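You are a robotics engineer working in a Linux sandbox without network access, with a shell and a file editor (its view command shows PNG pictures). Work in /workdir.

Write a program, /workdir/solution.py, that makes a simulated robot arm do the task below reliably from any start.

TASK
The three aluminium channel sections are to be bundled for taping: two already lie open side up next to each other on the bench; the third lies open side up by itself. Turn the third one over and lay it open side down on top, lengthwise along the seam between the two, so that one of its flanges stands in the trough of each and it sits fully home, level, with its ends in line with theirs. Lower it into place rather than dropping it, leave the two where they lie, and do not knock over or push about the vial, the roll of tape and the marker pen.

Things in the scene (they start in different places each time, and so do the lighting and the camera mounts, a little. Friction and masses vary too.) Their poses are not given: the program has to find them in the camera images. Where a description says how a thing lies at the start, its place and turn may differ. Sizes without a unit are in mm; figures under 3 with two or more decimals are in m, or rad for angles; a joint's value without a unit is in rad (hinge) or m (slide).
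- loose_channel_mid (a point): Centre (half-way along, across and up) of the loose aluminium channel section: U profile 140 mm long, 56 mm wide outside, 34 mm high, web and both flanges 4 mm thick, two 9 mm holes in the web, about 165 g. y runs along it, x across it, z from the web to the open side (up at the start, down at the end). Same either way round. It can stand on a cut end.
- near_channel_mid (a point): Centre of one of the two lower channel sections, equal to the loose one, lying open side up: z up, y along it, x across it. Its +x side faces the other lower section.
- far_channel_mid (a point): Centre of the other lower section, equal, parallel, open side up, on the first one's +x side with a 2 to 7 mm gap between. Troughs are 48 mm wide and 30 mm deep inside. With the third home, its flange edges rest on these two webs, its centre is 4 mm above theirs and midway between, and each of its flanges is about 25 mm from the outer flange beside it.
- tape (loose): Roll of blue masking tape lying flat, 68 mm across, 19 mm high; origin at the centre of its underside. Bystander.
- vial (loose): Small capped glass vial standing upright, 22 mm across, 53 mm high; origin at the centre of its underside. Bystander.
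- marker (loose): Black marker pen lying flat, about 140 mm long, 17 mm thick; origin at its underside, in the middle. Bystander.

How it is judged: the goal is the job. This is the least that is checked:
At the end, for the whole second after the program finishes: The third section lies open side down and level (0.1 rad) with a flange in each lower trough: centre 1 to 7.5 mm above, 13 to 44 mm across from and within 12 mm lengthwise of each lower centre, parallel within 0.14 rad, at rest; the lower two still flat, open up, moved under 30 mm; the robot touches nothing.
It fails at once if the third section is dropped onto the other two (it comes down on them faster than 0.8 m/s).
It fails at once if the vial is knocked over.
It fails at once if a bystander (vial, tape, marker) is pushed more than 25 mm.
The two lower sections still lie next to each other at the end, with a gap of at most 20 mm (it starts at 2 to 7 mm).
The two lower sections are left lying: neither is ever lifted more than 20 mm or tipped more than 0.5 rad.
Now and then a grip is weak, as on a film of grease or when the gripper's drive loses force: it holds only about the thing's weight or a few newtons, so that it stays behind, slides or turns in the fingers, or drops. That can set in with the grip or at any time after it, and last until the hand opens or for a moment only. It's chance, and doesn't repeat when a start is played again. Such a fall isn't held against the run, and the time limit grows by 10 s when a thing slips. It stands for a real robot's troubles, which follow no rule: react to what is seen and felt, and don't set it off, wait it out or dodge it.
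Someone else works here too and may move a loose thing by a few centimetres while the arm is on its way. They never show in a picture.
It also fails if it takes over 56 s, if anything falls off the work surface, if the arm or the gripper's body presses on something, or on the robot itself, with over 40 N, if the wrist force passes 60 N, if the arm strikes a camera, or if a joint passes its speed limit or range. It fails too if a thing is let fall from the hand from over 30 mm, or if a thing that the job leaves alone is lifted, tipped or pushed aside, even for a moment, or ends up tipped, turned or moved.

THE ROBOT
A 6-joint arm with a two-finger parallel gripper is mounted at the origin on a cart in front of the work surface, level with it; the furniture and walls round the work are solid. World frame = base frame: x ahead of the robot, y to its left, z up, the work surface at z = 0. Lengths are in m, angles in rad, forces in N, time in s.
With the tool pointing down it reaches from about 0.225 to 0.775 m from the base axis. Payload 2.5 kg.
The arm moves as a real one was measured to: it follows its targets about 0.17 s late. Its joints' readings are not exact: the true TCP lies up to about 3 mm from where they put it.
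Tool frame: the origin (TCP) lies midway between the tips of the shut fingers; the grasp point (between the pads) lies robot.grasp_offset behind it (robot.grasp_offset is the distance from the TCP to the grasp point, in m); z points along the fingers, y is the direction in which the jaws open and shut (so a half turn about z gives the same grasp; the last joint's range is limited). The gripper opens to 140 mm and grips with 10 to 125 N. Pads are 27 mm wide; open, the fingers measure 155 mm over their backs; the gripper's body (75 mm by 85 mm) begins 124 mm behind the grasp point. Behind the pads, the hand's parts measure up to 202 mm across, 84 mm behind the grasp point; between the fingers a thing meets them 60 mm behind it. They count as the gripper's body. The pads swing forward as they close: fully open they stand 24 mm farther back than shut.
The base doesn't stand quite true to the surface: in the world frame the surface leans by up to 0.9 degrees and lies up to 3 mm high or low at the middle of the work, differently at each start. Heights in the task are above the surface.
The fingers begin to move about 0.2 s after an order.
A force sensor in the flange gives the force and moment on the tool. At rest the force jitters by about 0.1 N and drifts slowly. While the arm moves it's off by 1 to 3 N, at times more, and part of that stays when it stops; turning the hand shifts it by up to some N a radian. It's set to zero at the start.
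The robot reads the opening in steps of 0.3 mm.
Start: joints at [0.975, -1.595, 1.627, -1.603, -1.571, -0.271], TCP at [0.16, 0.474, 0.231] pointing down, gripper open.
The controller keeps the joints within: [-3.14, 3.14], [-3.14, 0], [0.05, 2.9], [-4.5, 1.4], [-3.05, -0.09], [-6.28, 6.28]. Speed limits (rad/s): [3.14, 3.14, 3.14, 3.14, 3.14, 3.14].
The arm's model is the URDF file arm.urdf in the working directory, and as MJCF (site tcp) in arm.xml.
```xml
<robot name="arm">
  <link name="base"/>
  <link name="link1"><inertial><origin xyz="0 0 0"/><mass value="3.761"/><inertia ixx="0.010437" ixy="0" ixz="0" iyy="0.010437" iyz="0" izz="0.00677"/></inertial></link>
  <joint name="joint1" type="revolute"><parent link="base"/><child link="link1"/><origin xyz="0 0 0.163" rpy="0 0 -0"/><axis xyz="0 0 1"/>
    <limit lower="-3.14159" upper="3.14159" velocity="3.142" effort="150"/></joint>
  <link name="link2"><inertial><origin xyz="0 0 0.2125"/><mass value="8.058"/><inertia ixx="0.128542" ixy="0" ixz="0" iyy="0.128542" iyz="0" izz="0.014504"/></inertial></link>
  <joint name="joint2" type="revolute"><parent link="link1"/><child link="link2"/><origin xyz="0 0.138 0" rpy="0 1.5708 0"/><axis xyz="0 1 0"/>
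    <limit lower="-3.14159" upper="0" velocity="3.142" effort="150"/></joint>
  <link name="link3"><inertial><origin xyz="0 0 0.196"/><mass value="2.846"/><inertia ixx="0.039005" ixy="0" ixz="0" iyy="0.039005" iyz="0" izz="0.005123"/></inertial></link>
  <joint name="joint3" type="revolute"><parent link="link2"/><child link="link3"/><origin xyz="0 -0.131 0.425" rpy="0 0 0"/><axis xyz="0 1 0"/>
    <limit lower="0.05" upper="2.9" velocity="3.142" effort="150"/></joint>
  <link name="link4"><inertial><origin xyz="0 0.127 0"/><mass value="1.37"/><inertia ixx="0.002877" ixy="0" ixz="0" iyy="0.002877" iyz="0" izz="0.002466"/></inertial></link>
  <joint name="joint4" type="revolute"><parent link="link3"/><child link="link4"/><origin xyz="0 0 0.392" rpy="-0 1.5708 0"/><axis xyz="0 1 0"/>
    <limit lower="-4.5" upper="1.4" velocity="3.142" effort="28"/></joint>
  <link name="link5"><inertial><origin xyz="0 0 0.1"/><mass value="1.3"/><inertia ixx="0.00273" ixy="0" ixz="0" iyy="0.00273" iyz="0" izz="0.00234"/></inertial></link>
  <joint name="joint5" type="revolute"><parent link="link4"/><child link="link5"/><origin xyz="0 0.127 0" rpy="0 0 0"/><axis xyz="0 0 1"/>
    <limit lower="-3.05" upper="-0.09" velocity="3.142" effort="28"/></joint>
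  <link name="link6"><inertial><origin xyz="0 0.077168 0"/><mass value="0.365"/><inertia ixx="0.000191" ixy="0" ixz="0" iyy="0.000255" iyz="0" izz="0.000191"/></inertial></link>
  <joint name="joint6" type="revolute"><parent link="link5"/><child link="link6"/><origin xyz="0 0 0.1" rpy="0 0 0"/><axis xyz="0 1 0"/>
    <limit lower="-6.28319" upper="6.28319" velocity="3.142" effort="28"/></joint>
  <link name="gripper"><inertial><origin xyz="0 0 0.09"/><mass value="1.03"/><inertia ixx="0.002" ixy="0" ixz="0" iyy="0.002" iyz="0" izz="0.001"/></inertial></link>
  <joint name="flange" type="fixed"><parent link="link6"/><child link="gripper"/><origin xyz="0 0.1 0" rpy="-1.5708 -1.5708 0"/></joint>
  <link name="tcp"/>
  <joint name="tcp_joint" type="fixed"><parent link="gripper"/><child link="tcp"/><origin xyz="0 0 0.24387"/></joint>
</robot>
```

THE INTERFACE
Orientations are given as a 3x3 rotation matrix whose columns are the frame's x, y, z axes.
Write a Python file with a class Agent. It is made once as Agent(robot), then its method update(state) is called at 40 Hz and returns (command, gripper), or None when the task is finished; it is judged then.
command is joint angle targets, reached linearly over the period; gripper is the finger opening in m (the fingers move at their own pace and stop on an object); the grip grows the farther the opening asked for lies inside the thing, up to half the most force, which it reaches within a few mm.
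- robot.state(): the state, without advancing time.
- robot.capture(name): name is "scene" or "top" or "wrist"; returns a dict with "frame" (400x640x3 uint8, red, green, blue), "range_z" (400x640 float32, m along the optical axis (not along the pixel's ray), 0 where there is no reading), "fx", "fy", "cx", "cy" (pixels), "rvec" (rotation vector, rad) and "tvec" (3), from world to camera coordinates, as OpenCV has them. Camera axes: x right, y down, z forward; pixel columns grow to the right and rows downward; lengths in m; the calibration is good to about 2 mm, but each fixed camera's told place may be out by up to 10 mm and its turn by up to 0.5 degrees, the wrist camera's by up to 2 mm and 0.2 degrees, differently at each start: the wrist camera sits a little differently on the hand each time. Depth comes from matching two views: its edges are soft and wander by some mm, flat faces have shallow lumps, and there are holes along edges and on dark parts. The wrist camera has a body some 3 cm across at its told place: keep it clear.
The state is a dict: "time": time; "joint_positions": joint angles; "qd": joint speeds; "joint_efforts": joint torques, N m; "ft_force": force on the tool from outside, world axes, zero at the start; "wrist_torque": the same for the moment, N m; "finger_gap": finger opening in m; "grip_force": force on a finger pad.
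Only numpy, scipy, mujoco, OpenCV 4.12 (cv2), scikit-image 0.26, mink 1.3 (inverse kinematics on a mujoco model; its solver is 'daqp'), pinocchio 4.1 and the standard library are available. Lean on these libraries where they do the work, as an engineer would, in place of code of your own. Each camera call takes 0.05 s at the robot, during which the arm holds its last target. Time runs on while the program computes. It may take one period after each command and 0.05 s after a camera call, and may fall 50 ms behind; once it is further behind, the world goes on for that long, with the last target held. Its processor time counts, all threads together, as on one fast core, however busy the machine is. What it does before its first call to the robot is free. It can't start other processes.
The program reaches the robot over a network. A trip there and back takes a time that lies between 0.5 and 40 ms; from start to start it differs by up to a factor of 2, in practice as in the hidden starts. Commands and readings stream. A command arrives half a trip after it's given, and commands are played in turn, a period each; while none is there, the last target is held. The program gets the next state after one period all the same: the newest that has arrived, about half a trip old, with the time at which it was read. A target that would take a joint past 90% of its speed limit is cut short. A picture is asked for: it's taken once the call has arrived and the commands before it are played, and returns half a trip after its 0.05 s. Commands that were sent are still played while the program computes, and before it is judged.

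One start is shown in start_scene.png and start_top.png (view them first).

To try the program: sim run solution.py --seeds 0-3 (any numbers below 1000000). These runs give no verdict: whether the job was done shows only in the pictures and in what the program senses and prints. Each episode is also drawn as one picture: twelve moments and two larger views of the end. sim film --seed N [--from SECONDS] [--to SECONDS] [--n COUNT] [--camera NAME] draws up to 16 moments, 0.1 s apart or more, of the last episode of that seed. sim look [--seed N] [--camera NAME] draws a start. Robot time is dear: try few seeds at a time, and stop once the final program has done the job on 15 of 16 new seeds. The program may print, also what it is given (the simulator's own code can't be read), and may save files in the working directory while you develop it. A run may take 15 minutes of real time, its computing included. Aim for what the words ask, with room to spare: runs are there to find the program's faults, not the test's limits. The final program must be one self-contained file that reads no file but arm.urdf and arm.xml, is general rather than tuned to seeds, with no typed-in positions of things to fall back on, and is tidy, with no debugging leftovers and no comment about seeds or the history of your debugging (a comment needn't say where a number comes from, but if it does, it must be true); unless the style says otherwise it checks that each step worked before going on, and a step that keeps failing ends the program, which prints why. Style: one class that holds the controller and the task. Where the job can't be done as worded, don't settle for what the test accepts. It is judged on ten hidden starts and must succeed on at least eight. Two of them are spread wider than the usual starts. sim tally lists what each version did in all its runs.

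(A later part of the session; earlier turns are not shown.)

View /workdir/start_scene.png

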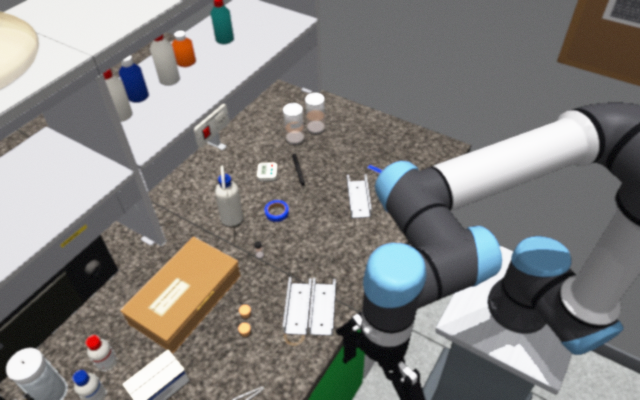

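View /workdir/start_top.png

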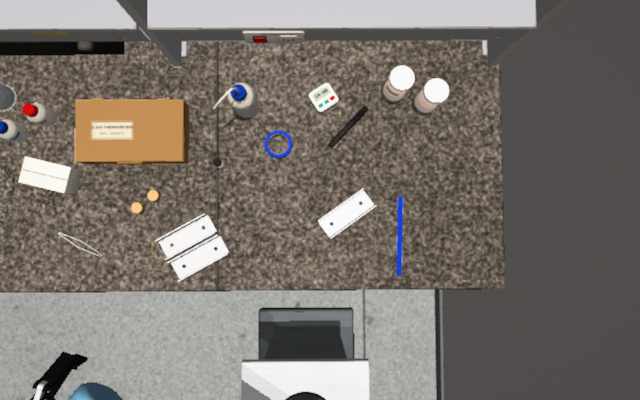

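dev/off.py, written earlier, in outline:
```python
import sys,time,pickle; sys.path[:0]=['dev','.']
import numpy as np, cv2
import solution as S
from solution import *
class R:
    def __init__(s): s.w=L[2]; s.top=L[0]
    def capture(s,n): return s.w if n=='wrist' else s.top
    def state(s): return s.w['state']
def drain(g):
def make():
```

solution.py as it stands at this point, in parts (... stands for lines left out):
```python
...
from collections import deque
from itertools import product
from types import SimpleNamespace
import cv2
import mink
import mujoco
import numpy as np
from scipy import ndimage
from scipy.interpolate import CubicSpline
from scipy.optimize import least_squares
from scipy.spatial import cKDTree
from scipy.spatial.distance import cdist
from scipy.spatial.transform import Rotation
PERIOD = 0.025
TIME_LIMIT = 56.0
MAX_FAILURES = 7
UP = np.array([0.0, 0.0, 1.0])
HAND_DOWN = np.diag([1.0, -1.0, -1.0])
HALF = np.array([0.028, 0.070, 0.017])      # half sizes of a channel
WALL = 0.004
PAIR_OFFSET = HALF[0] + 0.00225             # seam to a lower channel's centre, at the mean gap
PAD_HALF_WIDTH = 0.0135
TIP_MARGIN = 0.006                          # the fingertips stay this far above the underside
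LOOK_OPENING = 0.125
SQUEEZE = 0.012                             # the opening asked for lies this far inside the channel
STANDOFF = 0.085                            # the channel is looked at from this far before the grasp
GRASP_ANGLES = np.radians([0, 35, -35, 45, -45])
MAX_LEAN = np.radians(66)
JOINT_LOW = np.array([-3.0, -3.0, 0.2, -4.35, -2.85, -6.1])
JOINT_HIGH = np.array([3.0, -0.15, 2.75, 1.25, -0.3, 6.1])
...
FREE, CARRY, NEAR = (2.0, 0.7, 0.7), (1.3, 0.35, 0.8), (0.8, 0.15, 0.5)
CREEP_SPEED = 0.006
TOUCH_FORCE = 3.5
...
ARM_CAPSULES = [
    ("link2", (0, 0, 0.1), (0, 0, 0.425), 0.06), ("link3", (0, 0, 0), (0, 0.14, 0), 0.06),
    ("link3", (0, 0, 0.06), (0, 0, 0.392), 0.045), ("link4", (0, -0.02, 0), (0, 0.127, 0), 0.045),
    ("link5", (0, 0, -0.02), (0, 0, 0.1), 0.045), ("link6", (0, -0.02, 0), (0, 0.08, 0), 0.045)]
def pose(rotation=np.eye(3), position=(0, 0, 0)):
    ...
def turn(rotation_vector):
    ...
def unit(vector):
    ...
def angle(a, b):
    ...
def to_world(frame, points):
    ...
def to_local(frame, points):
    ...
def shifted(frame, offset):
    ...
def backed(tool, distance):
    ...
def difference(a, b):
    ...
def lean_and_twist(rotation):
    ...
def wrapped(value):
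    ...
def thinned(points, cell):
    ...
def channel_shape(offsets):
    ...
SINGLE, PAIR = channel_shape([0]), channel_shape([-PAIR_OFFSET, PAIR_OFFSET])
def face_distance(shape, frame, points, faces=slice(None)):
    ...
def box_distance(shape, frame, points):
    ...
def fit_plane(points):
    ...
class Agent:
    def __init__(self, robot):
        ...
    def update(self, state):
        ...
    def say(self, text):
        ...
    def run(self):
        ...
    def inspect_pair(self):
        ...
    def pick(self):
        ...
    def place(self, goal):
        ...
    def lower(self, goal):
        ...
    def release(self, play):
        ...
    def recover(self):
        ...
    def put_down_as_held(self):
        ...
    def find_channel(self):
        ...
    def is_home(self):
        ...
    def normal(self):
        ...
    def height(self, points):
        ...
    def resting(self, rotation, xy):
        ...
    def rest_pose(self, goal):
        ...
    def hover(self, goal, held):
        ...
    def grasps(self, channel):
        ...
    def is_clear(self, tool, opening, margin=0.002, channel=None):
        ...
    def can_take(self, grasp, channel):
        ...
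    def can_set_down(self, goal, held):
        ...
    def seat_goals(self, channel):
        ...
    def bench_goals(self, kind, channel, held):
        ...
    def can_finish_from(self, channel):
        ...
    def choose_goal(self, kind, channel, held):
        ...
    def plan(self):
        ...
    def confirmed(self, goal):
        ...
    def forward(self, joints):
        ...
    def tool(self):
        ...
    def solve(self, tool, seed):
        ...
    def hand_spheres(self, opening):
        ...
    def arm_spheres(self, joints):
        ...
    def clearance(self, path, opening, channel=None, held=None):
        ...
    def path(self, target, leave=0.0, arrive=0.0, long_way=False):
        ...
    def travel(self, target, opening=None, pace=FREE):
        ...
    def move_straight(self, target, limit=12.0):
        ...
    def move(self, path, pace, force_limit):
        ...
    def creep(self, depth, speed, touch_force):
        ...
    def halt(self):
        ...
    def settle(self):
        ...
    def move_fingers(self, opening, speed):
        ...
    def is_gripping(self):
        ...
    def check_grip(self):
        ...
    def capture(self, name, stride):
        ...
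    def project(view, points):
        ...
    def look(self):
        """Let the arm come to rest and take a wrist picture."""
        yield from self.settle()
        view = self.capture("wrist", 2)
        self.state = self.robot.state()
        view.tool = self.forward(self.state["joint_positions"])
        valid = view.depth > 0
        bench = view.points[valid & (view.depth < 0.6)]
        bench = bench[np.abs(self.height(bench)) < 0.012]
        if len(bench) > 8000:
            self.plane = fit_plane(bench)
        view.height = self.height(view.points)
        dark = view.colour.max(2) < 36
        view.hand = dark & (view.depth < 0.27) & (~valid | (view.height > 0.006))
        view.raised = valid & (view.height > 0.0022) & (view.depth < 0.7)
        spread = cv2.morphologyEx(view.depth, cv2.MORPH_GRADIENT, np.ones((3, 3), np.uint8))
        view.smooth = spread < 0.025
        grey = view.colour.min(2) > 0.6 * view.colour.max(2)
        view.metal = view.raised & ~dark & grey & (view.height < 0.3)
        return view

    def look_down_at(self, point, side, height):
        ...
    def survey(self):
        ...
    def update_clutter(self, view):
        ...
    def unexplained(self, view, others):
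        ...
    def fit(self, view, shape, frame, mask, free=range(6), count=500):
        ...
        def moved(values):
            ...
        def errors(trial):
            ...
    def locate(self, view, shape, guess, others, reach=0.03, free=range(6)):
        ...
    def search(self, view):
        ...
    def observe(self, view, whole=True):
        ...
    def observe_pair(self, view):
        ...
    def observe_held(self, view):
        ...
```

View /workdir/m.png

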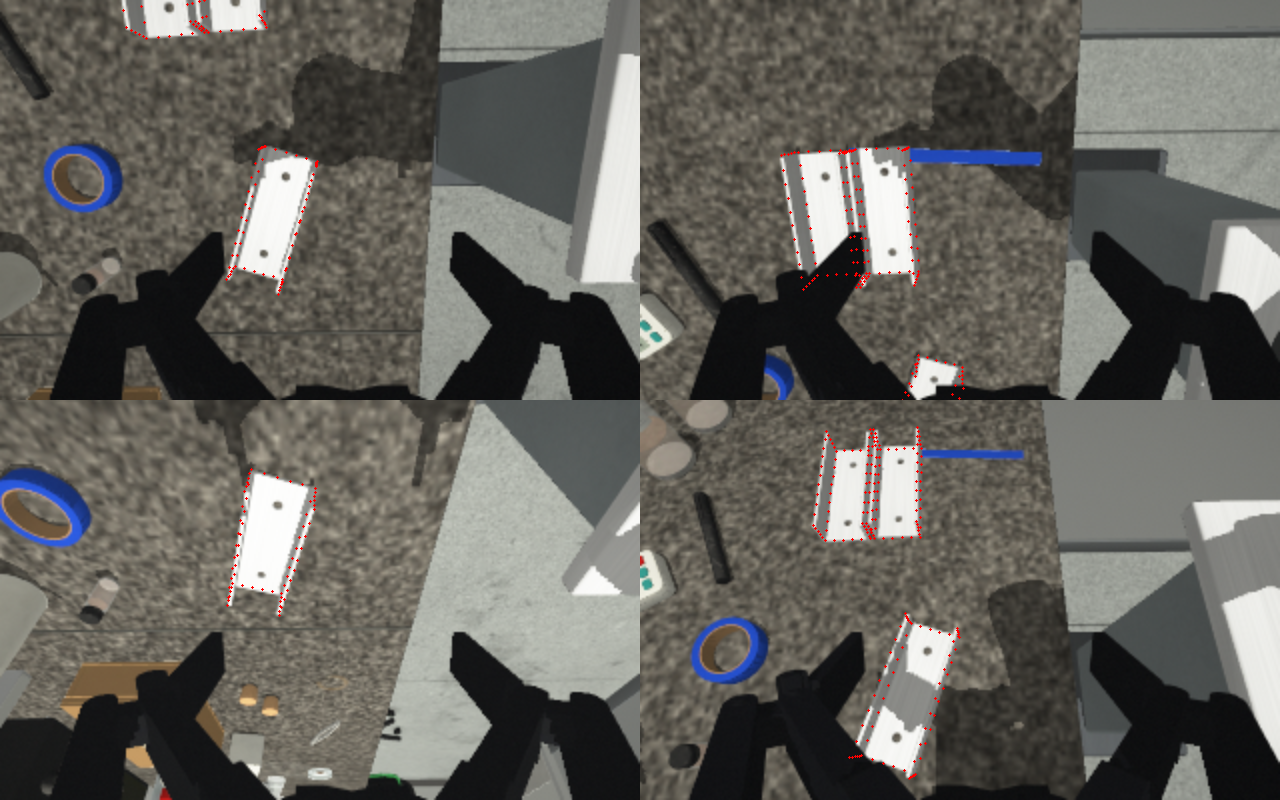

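```bash
cd /workdir; python - <<'E'
s=open('solution.py').read()
s=s.replace("bench = view.points[valid & (view.depth < 0.6)]","bench = view.points[valid & (view.depth < 0.6) & (view.points[..., 0] > 0.25)]")
open('solution.py','w').write(s)
E
cat > dev/tail.py <<'E'

# ---- development recorder
import pickle as _pk, os as _os
_Base = Agent
class _Rec:
    def __init__(s, r, log): s.r=r; s.log=log
    def capture(s, n):
        c=s.r.capture(n); s.log['shots'].append((n,c)); return c
    def state(s): return s.r.state()
class Agent(_Base):
    def __init__(s, robot):
        s.log=dict(shots=[],st=[],looks=[]); super().__init__(_Rec(robot,s.log)); s.fired=False
    def look(s):
        v=yield from super().look()
        s.log['looks'].append(dict(i=len(s.log['shots'])-1,state=s.state,fits=[],pre=(s.channel,s.pair,s.held,s.plane.copy()),clutter=s.clutter.data.astype('f4'))); return v
    def locate(s,view,shape,*a,**k):
        r=super().locate(view,shape,*a,**k); s.log['looks'][-1]['fits'].append((shape is PAIR,r)); return r
    def dump(s):
        n=len([f for f in _os.listdir('/workdir/dev') if f.startswith('ep')]); _pk.dump(s.log,open(f'/workdir/dev/ep{n}.pk','wb')); print('saved ep',n)
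    def fault(s,c): return c
    def update(s,state):
        c=super().update(state)
        if c is not None: c=s.fault(c)
        s.log['st'].append((state,c))
        if c is None or state['time']>54.5: s.dump(); return None
        return c
E
cat > dev/ov.py <<'E'
import sys; sys.path[:0]=['dev','.']
from off import *
g=pickle.load(open(f'dev/ep{sys.argv[1]}.pk','rb')); a=Agent(None); ims=[]
lk=g['looks']
if len(sys.argv)>2: lk=lk[int(sys.argv[2]):int(sys.argv[3])]
for l in lk:
    class R: capture=staticmethod(lambda n:g['shots'][l['i']][1])
    a.robot=R; v=a.capture('wrist',2); im=overlay(a,v,[(PAIR if p else SINGLE,T) for p,T in l['fits']])
    cv2.putText(im,'%.1f'%l['state']['time'],(5,25),0,.8,(0,255,255),2); ims.append(im)
while len(ims)%3: ims.append(ims[0]*0)
cv2.imwrite('m.png',np.vstack([np.hstack(ims[i:i+3]) for i in range(0,len(ims),3)]))
E
cat solution.py dev/tail.py > dev/rec.py; sim run dev/rec.py --seeds 0; python dev/ov.py 0
```

```text
seed 0: ran (26.57 s, 0.38 s of it while the program computed)
  peaks (forces smoothed over 0.04 s; joint_speed as a share of its limit): {'wrist_N': 7.47, 'joint_speed': 0.61}
  printed:
    [  2.5 s]   fit 0.95 n 3777
    [  4.1 s]   fit 0.98 n 2552
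    [  5.5 s]   fit 0.99 n 4802
    [  7.4 s]   fit 0.99 n 4491
    [  7.4 s]   held moved [-0.0008  0.0008 -0.0004] [-0.001 -0.004  0.002]
    [  7.4 s] holding the channel, to stand
    [  9.7 s]   fit 0.99 n 4273
    [  9.7 s]   held moved [0.0001 0.0007 0.0001] [-0.     0.001  0.003]
    [ 11.5 s]   fit 0.99 n 4301
    [ 11.5 s]   held moved [0.     0.0007 0.0001] [ 0.    -0.001 -0.001]
    [ 11.5 s] lowered: +1.8 mm, tilted 0.002 rad
    [ 15.4 s]   fit 1.00 n 1714
    [ 16.8 s]   fit 1.00 n 3155
    [ 18.7 s]   fit 0.98 n 3233
    [ 18.7 s]   held moved [-0.0002 -0.0026  0.0001] [-0.002  0.001  0.011]
    [ 18.7 s] holding the channel, to seat
    [ 21.1 s]   fit 1.00 n 3131
    [ 21.1 s]   held moved [-0.0002  0.0003  0.    ] [0.001 0.001 0.   ]
    [ 21.1 s]   fit 0.99 n 4387
    [ 21.1 s]   pair moved [ 0.002  -0.001   0.0005] 0.005
    [ 23.2 s]   fit 0.99 n 3083
    [ 23.2 s]   held moved [0.0004 0.0003 0.    ] [0.002 0.001 0.002]
    [ 23.2 s] lowered: +0.6 mm, tilted 0.003 rad
    [ 25.2 s]   fit 0.99 n 1716
    [ 25.2 s] on the pair: -0.2 mm across, +0.1 mm along, 4.3 mm above, tilt 0.008, skew 0.003
    [ 25.2 s] done: the third channel is home
    saved ep 0
seed 0 drawn, picture: /workdir/pics/film_2_0.png
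1 run
```

View /workdir/m.png

View /workdir/pics/film_2_0.png

```bash
cd /workdir; cat > dev/tr.py <<'E'
import sys; sys.path[:0]=['dev','.']
from off import *
g=pickle.load(open(f'dev/ep{sys.argv[1]}.pk','rb')); a=Agent(None)
for s,c in g['st'][::int(sys.argv[4])]:
    if c and float(sys.argv[2])<s['time']<float(sys.argv[3]): print('%.2f'%s['time'],(a.forward(s['joint_positions'])[:3,3]*1000).round(1),'%.1f'%(a.forward(c[0])[2,3]*1000),s['ft_force'].round(1),'%.1f %.1f %.1f'%(c[1]*1000,s['finger_gap']*1000,s['grip_force']))
E
python dev/tr.py 0 5.4 7 3; python dev/tr.py 0 10.2 12.4 2; python dev/tr.py 0 21.8 24 2
```

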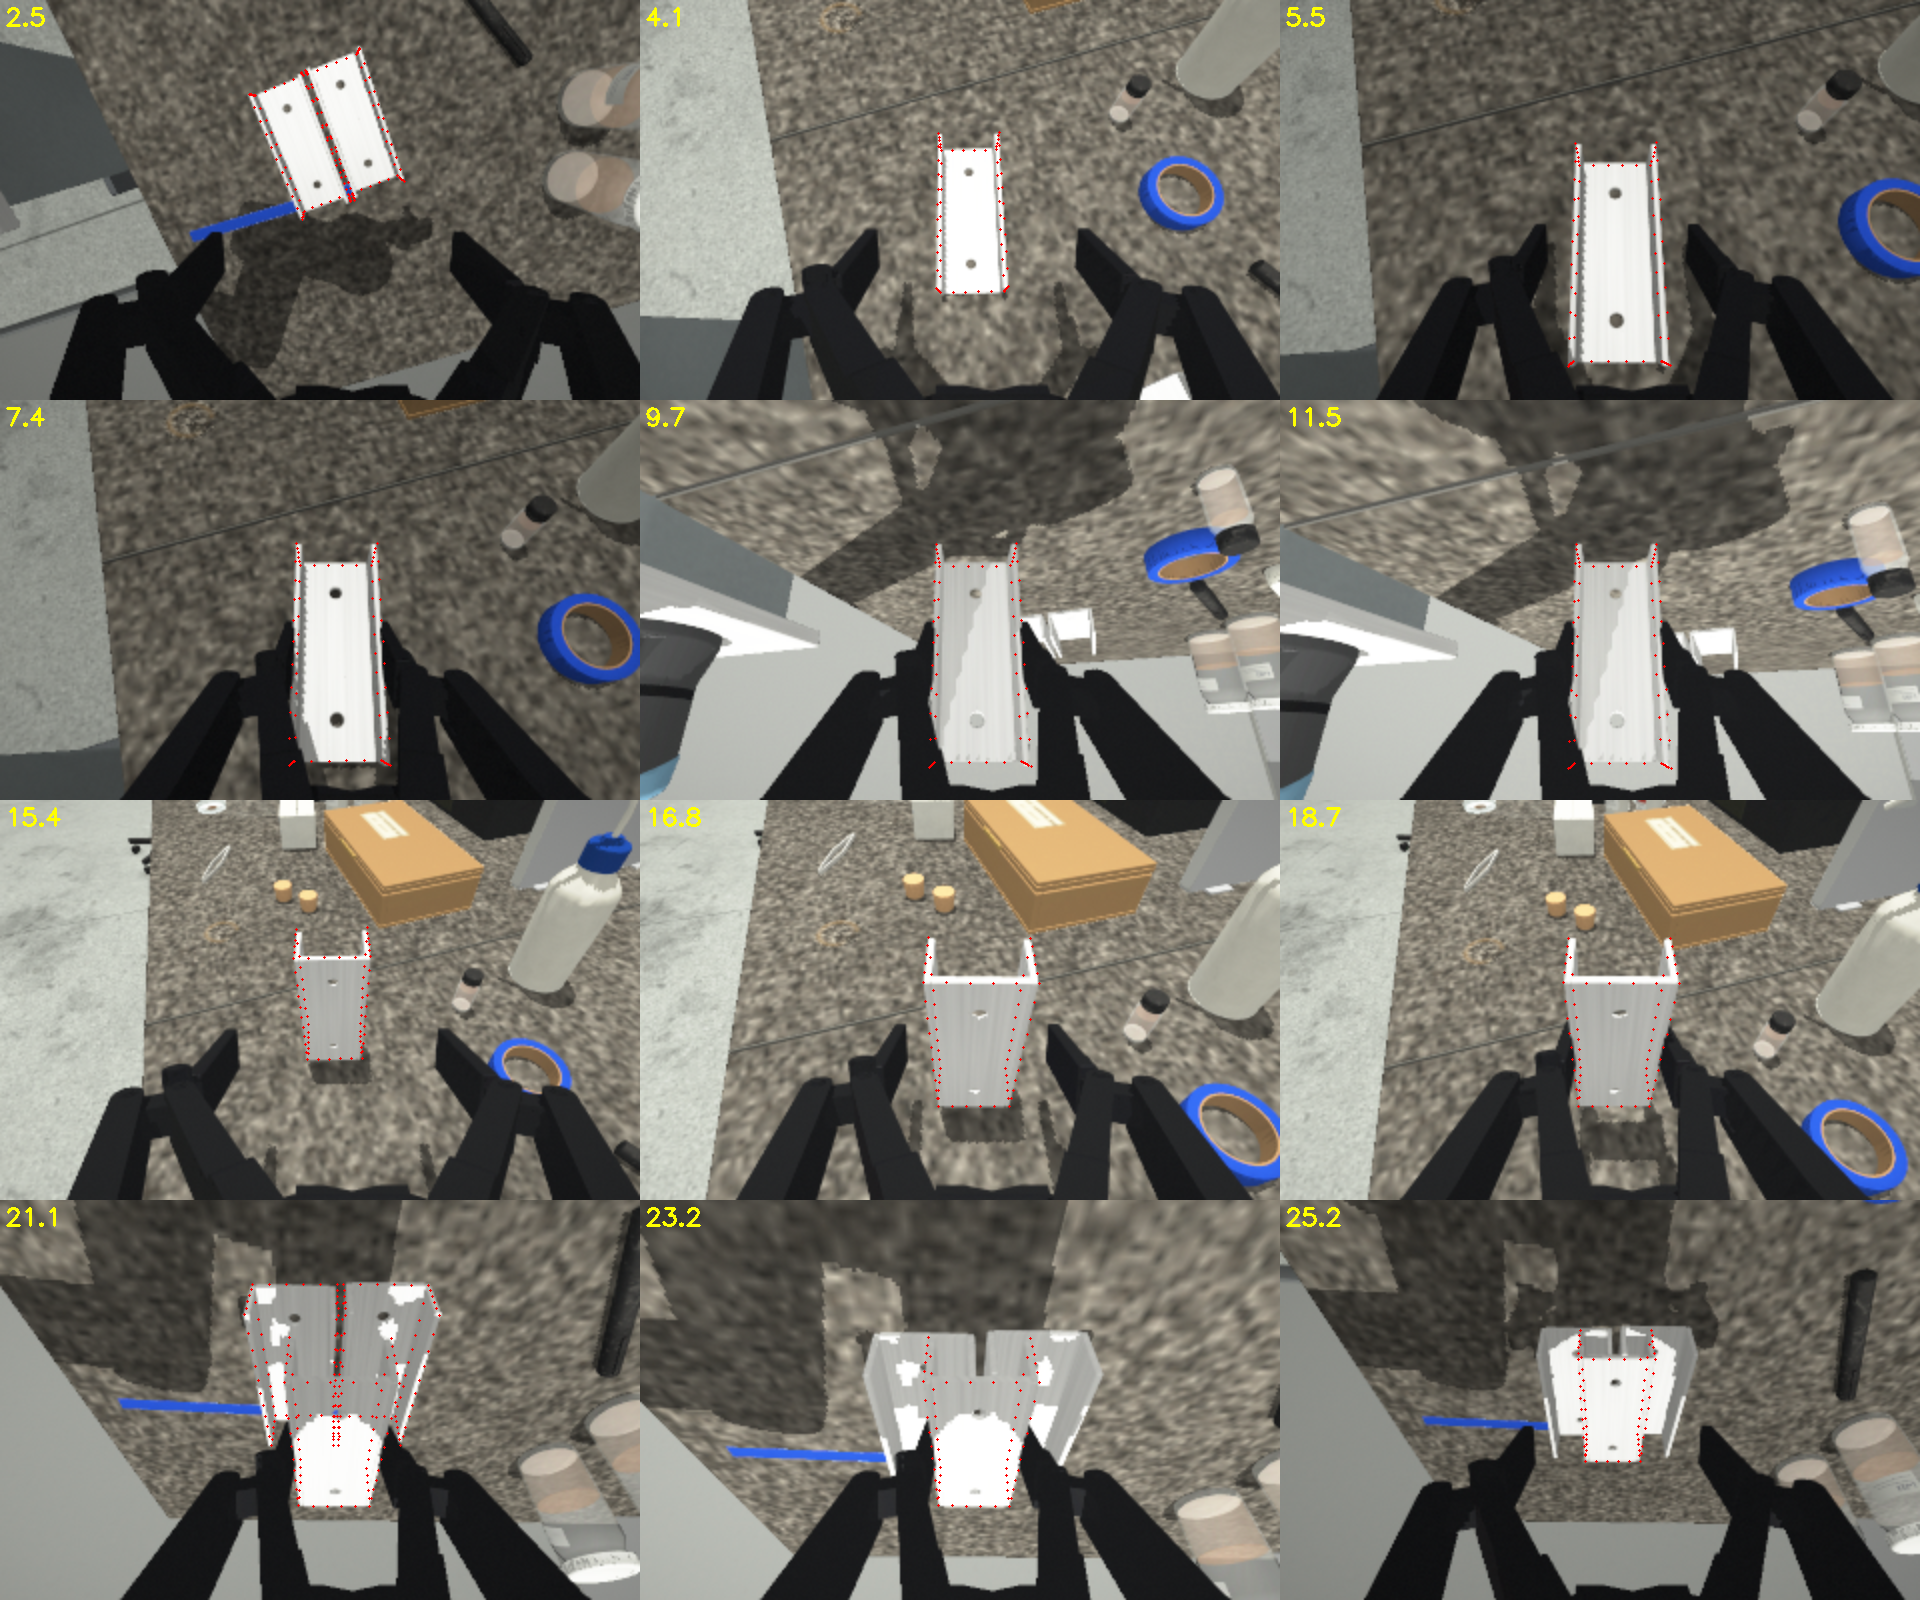

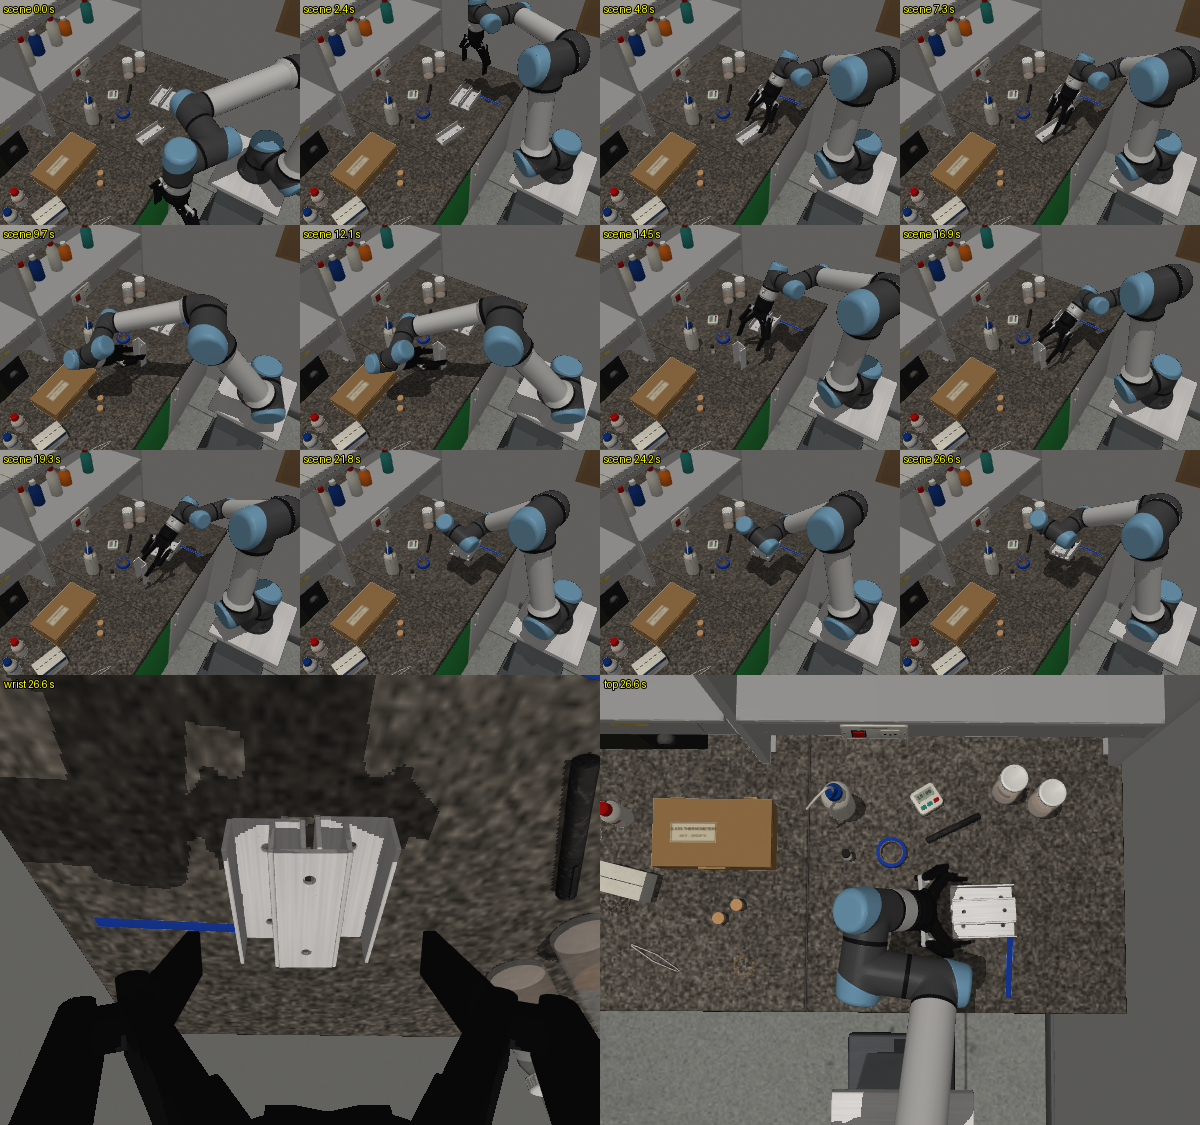

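```text
5.50 [496.4  80.5  16.6] 16.5 [-1.3 -1.4  6.5] 90.2 92.1 0.0
5.58 [496.4  80.5  16.6] 16.5 [-1.  -1.3  6.4] 84.4 92.1 0.0
5.65 [496.4  80.5  16.6] 16.5 [-1.3 -1.3  6.8] 78.7 92.1 0.0
5.72 [496.4  80.5  16.5] 16.5 [-1.1 -1.4  6.8] 72.9 92.1 0.0
5.80 [496.4  80.5  16.5] 16.5 [-1.1 -1.3  6.5] 67.1 87.7 0.0
5.88 [496.4  80.5  16.5] 16.5 [-1.1 -1.5  6.6] 61.3 81.9 0.0
5.95 [496.4  80.5  16.5] 16.5 [-1.  -1.4  6.5] 55.6 76.2 0.0
6.03 [496.4  80.5  16.5] 16.5 [-1.  -1.3  6.6] 49.8 70.4 0.0
6.10 [496.4  80.5  16.5] 16.5 [-1.1 -1.1  6.7] 44.0 64.6 0.0
6.17 [496.4  80.5  16.5] 16.5 [-1.1 -1.3  6.5] 44.0 58.8 0.0
6.25 [496.6  80.5  16.7] 16.5 [-3.5 -1.5 18.1] 44.0 54.4 46.3
6.33 [496.7  80.5  16.9] 16.5 [-2.  -2.  12.5] 44.0 53.7 61.8
6.40 [496.7  80.5  16.9] 16.7 [-2.1 -1.9 12.4] 44.0 53.7 61.8
6.47 [496.7  80.5  16.9] 18.3 [-2.1 -1.4 12.7] 44.0 53.7 61.8
6.55 [496.7  80.5  16.9] 21.6 [-0.2 -0.8  8.5] 44.0 53.7 62.1
6.62 [496.3  80.5  17.2] 26.2 [-1.5 -1.   4.5] 44.0 53.7 62.4
6.70 [496.2  80.5  19. ] 31.4 [-0.4 -0.6  4.4] 44.0 53.7 62.4
6.78 [496.2  80.5  22.1] 36.5 [-1.5 -1.1  4.2] 44.0 53.7 62.4
6.85 [496.3  80.5  26.2] 40.7 [-0.5 -0.9  4.5] 44.0 53.7 62.4
6.92 [496.3  80.5  30.9] 43.6 [-1.5 -0.5  5.3] 44.0 53.7 62.4
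10.22 [519.1 116.9  81.4] 72.2 [ -2.8  -5.2 -10.6] 44.0 53.7 62.5
10.28 [519.1 116.8  78.9] 71.8 [ -2.4  -6.1 -10.6] 44.0 53.7 62.5
10.32 [519.1 116.8  76.7] 71.8 [ -2.1  -5.1 -10.2] 44.0 53.7 62.5
10.38 [519.1 116.8  74.9] 71.8 [ -2.4  -5.2 -10.5] 44.0 53.7 62.5
10.43 [519.1 116.8  73.6] 71.8 [ -2.   -4.9 -10.5] 44.0 53.7 62.5
10.47 [519.2 116.8  72.8] 71.8 [ -2.   -4.7 -10.6] 44.0 53.7 62.5
10.53 [519.2 116.8  72.3] 71.8 [ -2.5  -4.8 -10.6] 44.0 53.7 62.5
10.57 [519.2 116.8  72.1] 71.5 [ -2.6  -4.8 -10.4] 44.0 53.7 62.5
10.62 [519.2 116.8  71.9] 71.2 [ -2.4  -4.8 -10.3] 44.0 53.7 62.5
10.68 [519.2 116.8  71.8] 70.9 [ -2.3  -4.9 -10.2] 44.0 53.7 62.5
10.72 [519.2 116.8  71.7] 70.6 [ -2.4  -5.  -10.2] 44.0 53.7 62.5
10.78 [519.2 116.8  71.4] 70.3 [ -2.5  -4.8 -10.1] 44.0 53.7 62.5
10.82 [519.2 116.8  71.2] 70.0 [ -2.5  -5.2 -10. ] 44.0 53.7 62.5
10.88 [519.2 116.8  70.9] 69.7 [-2.5 -4.8 -9.9] 44.0 53.7 62.5
10.93 [519.2 116.8  70.6] 69.4 [ -2.5  -4.8 -10.4] 44.0 53.7 62.5
10.97 [519.2 116.8  70.3] 69.0 [ -2.2  -5.  -10.3] 44.0 53.7 62.5
11.03 [519.2 116.8  70. ] 68.7 [ -2.3  -4.9 -10.4] 44.0 53.7 62.5
11.07 [519.2 116.8  69.7] 68.4 [ -2.6  -4.8 -10.8] 44.0 53.7 62.5
11.12 [519.2 116.8  69.4] 68.1 [ -2.6  -5.2 -10.7] 44.0 53.7 62.5
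11.18 [519.2 116.8  69.1] 67.8 [ -2.9  -5.2 -10.9] 44.0 53.7 62.5
11.22 [519.2 116.8  68.8] 67.5 [ -2.5  -5.1 -10.7] 44.0 53.7 62.5
11.28 [519.2 116.8  68.5] 67.2 [ -3.2  -5.2 -10.9] 44.0 53.7 62.5
11.32 [519.2 116.8  68.2] 66.9 [ -3.1  -4.8 -10.3] 44.0 53.7 62.5
11.38 [519.3 116.8  68.1] 68.1 [-3.4 -4.1 -5. ] 53.7 53.7 62.8
11.52 [519.3 116.8  68.1] 68.1 [-3.6 -4.2 -5. ] 57.6 53.7 62.8
11.57 [519.3 116.8  68.1] 68.1 [-3.5 -4.5 -6.5] 61.4 53.7 62.7
11.62 [519.3 116.8  68.1] 68.1 [-3.5 -4.7 -7.5] 65.3 53.7 62.7
11.67 [519.2 116.8  68.1] 68.1 [-3.4 -5.  -7.8] 69.1 53.7 62.6
11.72 [519.3 116.8  68.1] 68.1 [-3.2 -4.8 -8.2] 72.9 53.7 62.6
11.77 [519.3 116.8  68.1] 68.1 [ -3.1  -4.7 -10.3] 76.8 56.4 0.2
11.82 [519.3 116.8  68.1] 68.1 [-2.7 -5.2 -9.5] 80.6 60.2 0.0
11.87 [519.3 116.8  68.1] 68.1 [-3.  -5.2 -9.2] 84.5 63.9 0.0
11.92 [519.3 116.8  68.1] 68.1 [-2.6 -5.1 -9.3] 88.3 67.7 0.0
11.97 [519.3 116.8  68.1] 68.1 [-2.8 -4.9 -9.3] 92.2 71.7 0.0
12.02 [519.3 116.8  68.1] 68.1 [-2.6 -5.1 -9.5] 96.0 75.5 0.0
12.07 [519.3 116.8  68.1] 68.1 [-2.5 -5.3 -9.3] 96.0 79.2 0.0
12.12 [519.3 116.8  68.1] 68.1 [-2.5 -5.  -9.4] 96.0 83.3 0.0
12.17 [519.3 116.8  68.1] 68.1 [-2.7 -5.1 -9.4] 96.0 87.0 0.0
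12.22 [519.3 116.8  68.1] 68.1 [-2.9 -4.9 -9.4] 96.0 90.8 0.0
12.27 [519.3 116.8  68.1] 68.1 [-2.8 -5.3 -9.3] 96.0 94.5 0.0
12.32 [519.3 116.8  68.1] 68.2 [-2.6 -5.  -9.5] 96.0 95.9 0.0
12.37 [519.3 116.8  68.1] 68.9 [-2.5 -5.  -9.3] 96.0 95.9 0.0
21.81 [ 553.1 -185.4   37. ] 24.1 [-3.9 -2.  -8.2] 44.0 53.7 62.7
21.86 [ 553.1 -185.4   32.9] 24.1 [-4.2 -3.1 -7.9] 44.0 53.7 62.7
21.91 [ 553.1 -185.4   29.7] 24.1 [-4.4 -2.7 -7.4] 44.0 53.7 62.7
21.96 [ 553.1 -185.4   27.4] 24.1 [-4.6 -1.6 -8.7] 44.0 53.7 62.7
22.01 [ 553.1 -185.4   25.9] 24.1 [-4.8 -1.8 -8.1] 44.0 53.7 62.7
22.06 [ 553.1 -185.4   25. ] 24.1 [-4.7 -2.1 -7.7] 44.0 53.7 62.7
22.11 [ 553.1 -185.4   24.5] 24.1 [-4.6 -2.3 -7.9] 44.0 53.7 62.7
22.16 [ 553.1 -185.4   24.3] 24.1 [-4.7 -2.2 -8. ] 44.0 53.7 62.7
22.21 [ 553.2 -185.4   24.1] 24.0 [-4.4 -2.3 -8.1] 44.0 53.7 62.7
22.26 [ 553.2 -185.4   24. ] 23.7 [-4.6 -2.1 -8. ] 44.0 53.7 62.7
22.31 [ 553.2 -185.4   24. ] 23.4 [-4.6 -2.2 -8. ] 44.0 53.7 62.7
22.36 [ 553.2 -185.5   23.9] 23.1 [-4.7 -1.9 -7.6] 44.0 53.7 62.7
22.41 [ 553.2 -185.5   23.8] 22.7 [-4.4 -2.  -7.9] 44.0 53.7 62.7
22.46 [ 553.2 -185.5   23.6] 22.4 [-4.5 -1.8 -7.8] 44.0 53.7 62.7
22.51 [ 553.2 -185.5   23.3] 22.1 [-4.5 -1.8 -7.7] 44.0 53.7 62.7
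22.56 [ 553.2 -185.5   23. ] 21.8 [-4.3 -2.4 -7.9] 44.0 53.7 62.7
22.61 [ 553.2 -185.5   22.7] 21.5 [-4.9 -2.3 -7.8] 44.0 53.7 62.7
22.66 [ 553.2 -185.5   22.4] 21.2 [-4.6 -2.4 -7.9] 44.0 53.7 62.7
22.71 [ 553.2 -185.5   22.1] 20.9 [-4.  -2.3 -8.1] 44.0 53.7 62.7
22.76 [ 553.2 -185.5   21.8] 20.6 [-4.6 -2.2 -7.9] 44.0 53.7 62.7
22.81 [ 553.2 -185.5   21.5] 20.3 [-4.4 -2.  -8. ] 44.0 53.7 62.7
22.86 [ 553.2 -185.5   21.2] 19.9 [-4.  -1.8 -8. ] 44.0 53.7 62.7
22.91 [ 553.2 -185.5   20.9] 19.6 [-4.5 -1.8 -7.7] 44.0 53.7 62.7
22.96 [ 553.2 -185.5   20.6] 19.3 [-4.6 -1.9 -7.9] 44.0 53.7 62.7
23.01 [ 553.2 -185.5   20.3] 19.0 [-4.6 -2.2 -7.4] 44.0 53.7 62.7
23.06 [ 553.2 -185.5   20. ] 18.7 [-4.8 -2.5 -5.8] 44.0 53.7 62.7
23.11 [ 553.3 -185.6   19.9] 19.9 [-4.8 -2.  -3.9] 44.0 53.7 62.9
23.30 [ 553.5 -185.8   19.9] 19.9 [-4.2 -2.9 -4.5] 55.5 53.7 62.9
23.35 [ 553.4 -185.7   19.9] 19.9 [-4.1 -2.7 -5.3] 59.2 53.7 62.8
23.40 [ 553.4 -185.7   19.9] 19.9 [-4.2 -2.7 -5.5] 62.9 53.7 62.8
23.45 [ 553.4 -185.7   19.9] 19.9 [-4.4 -2.6 -5.8] 66.5 53.7 62.8
23.50 [ 553.4 -185.7   19.9] 19.9 [-4.2 -2.5 -5.9] 70.2 53.7 62.8
23.55 [ 553.4 -185.7   19.9] 19.9 [-4.5 -2.5 -6.5] 72.0 54.4 41.4
23.60 [ 553.3 -185.6   19.8] 19.9 [-4.5 -2.5 -6.2] 72.0 57.8 0.0
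23.65 [ 553.3 -185.6   19.9] 19.9 [-4.8 -3.  -6.3] 72.0 61.5 0.0
23.70 [ 553.3 -185.6   19.9] 19.9 [-4.7 -2.8 -6. ] 72.0 65.3 0.0
23.75 [ 553.3 -185.6   19.9] 19.9 [-5.  -2.6 -6.3] 72.0 69.0 0.0
23.80 [ 553.3 -185.6   19.9] 19.9 [-4.7 -2.8 -6.2] 72.0 71.7 0.0
23.85 [ 553.3 -185.6   19.9] 20.4 [-4.7 -2.8 -6.4] 72.0 72.1 0.0
23.90 [ 553.3 -185.6   19.9] 22.0 [-4.6 -2.7 -6.3] 72.0 72.1 0.0
23.95 [ 553.3 -185.6   19.9] 24.6 [-4.5 -2.8 -6.5] 72.0 72.1 0.0
```

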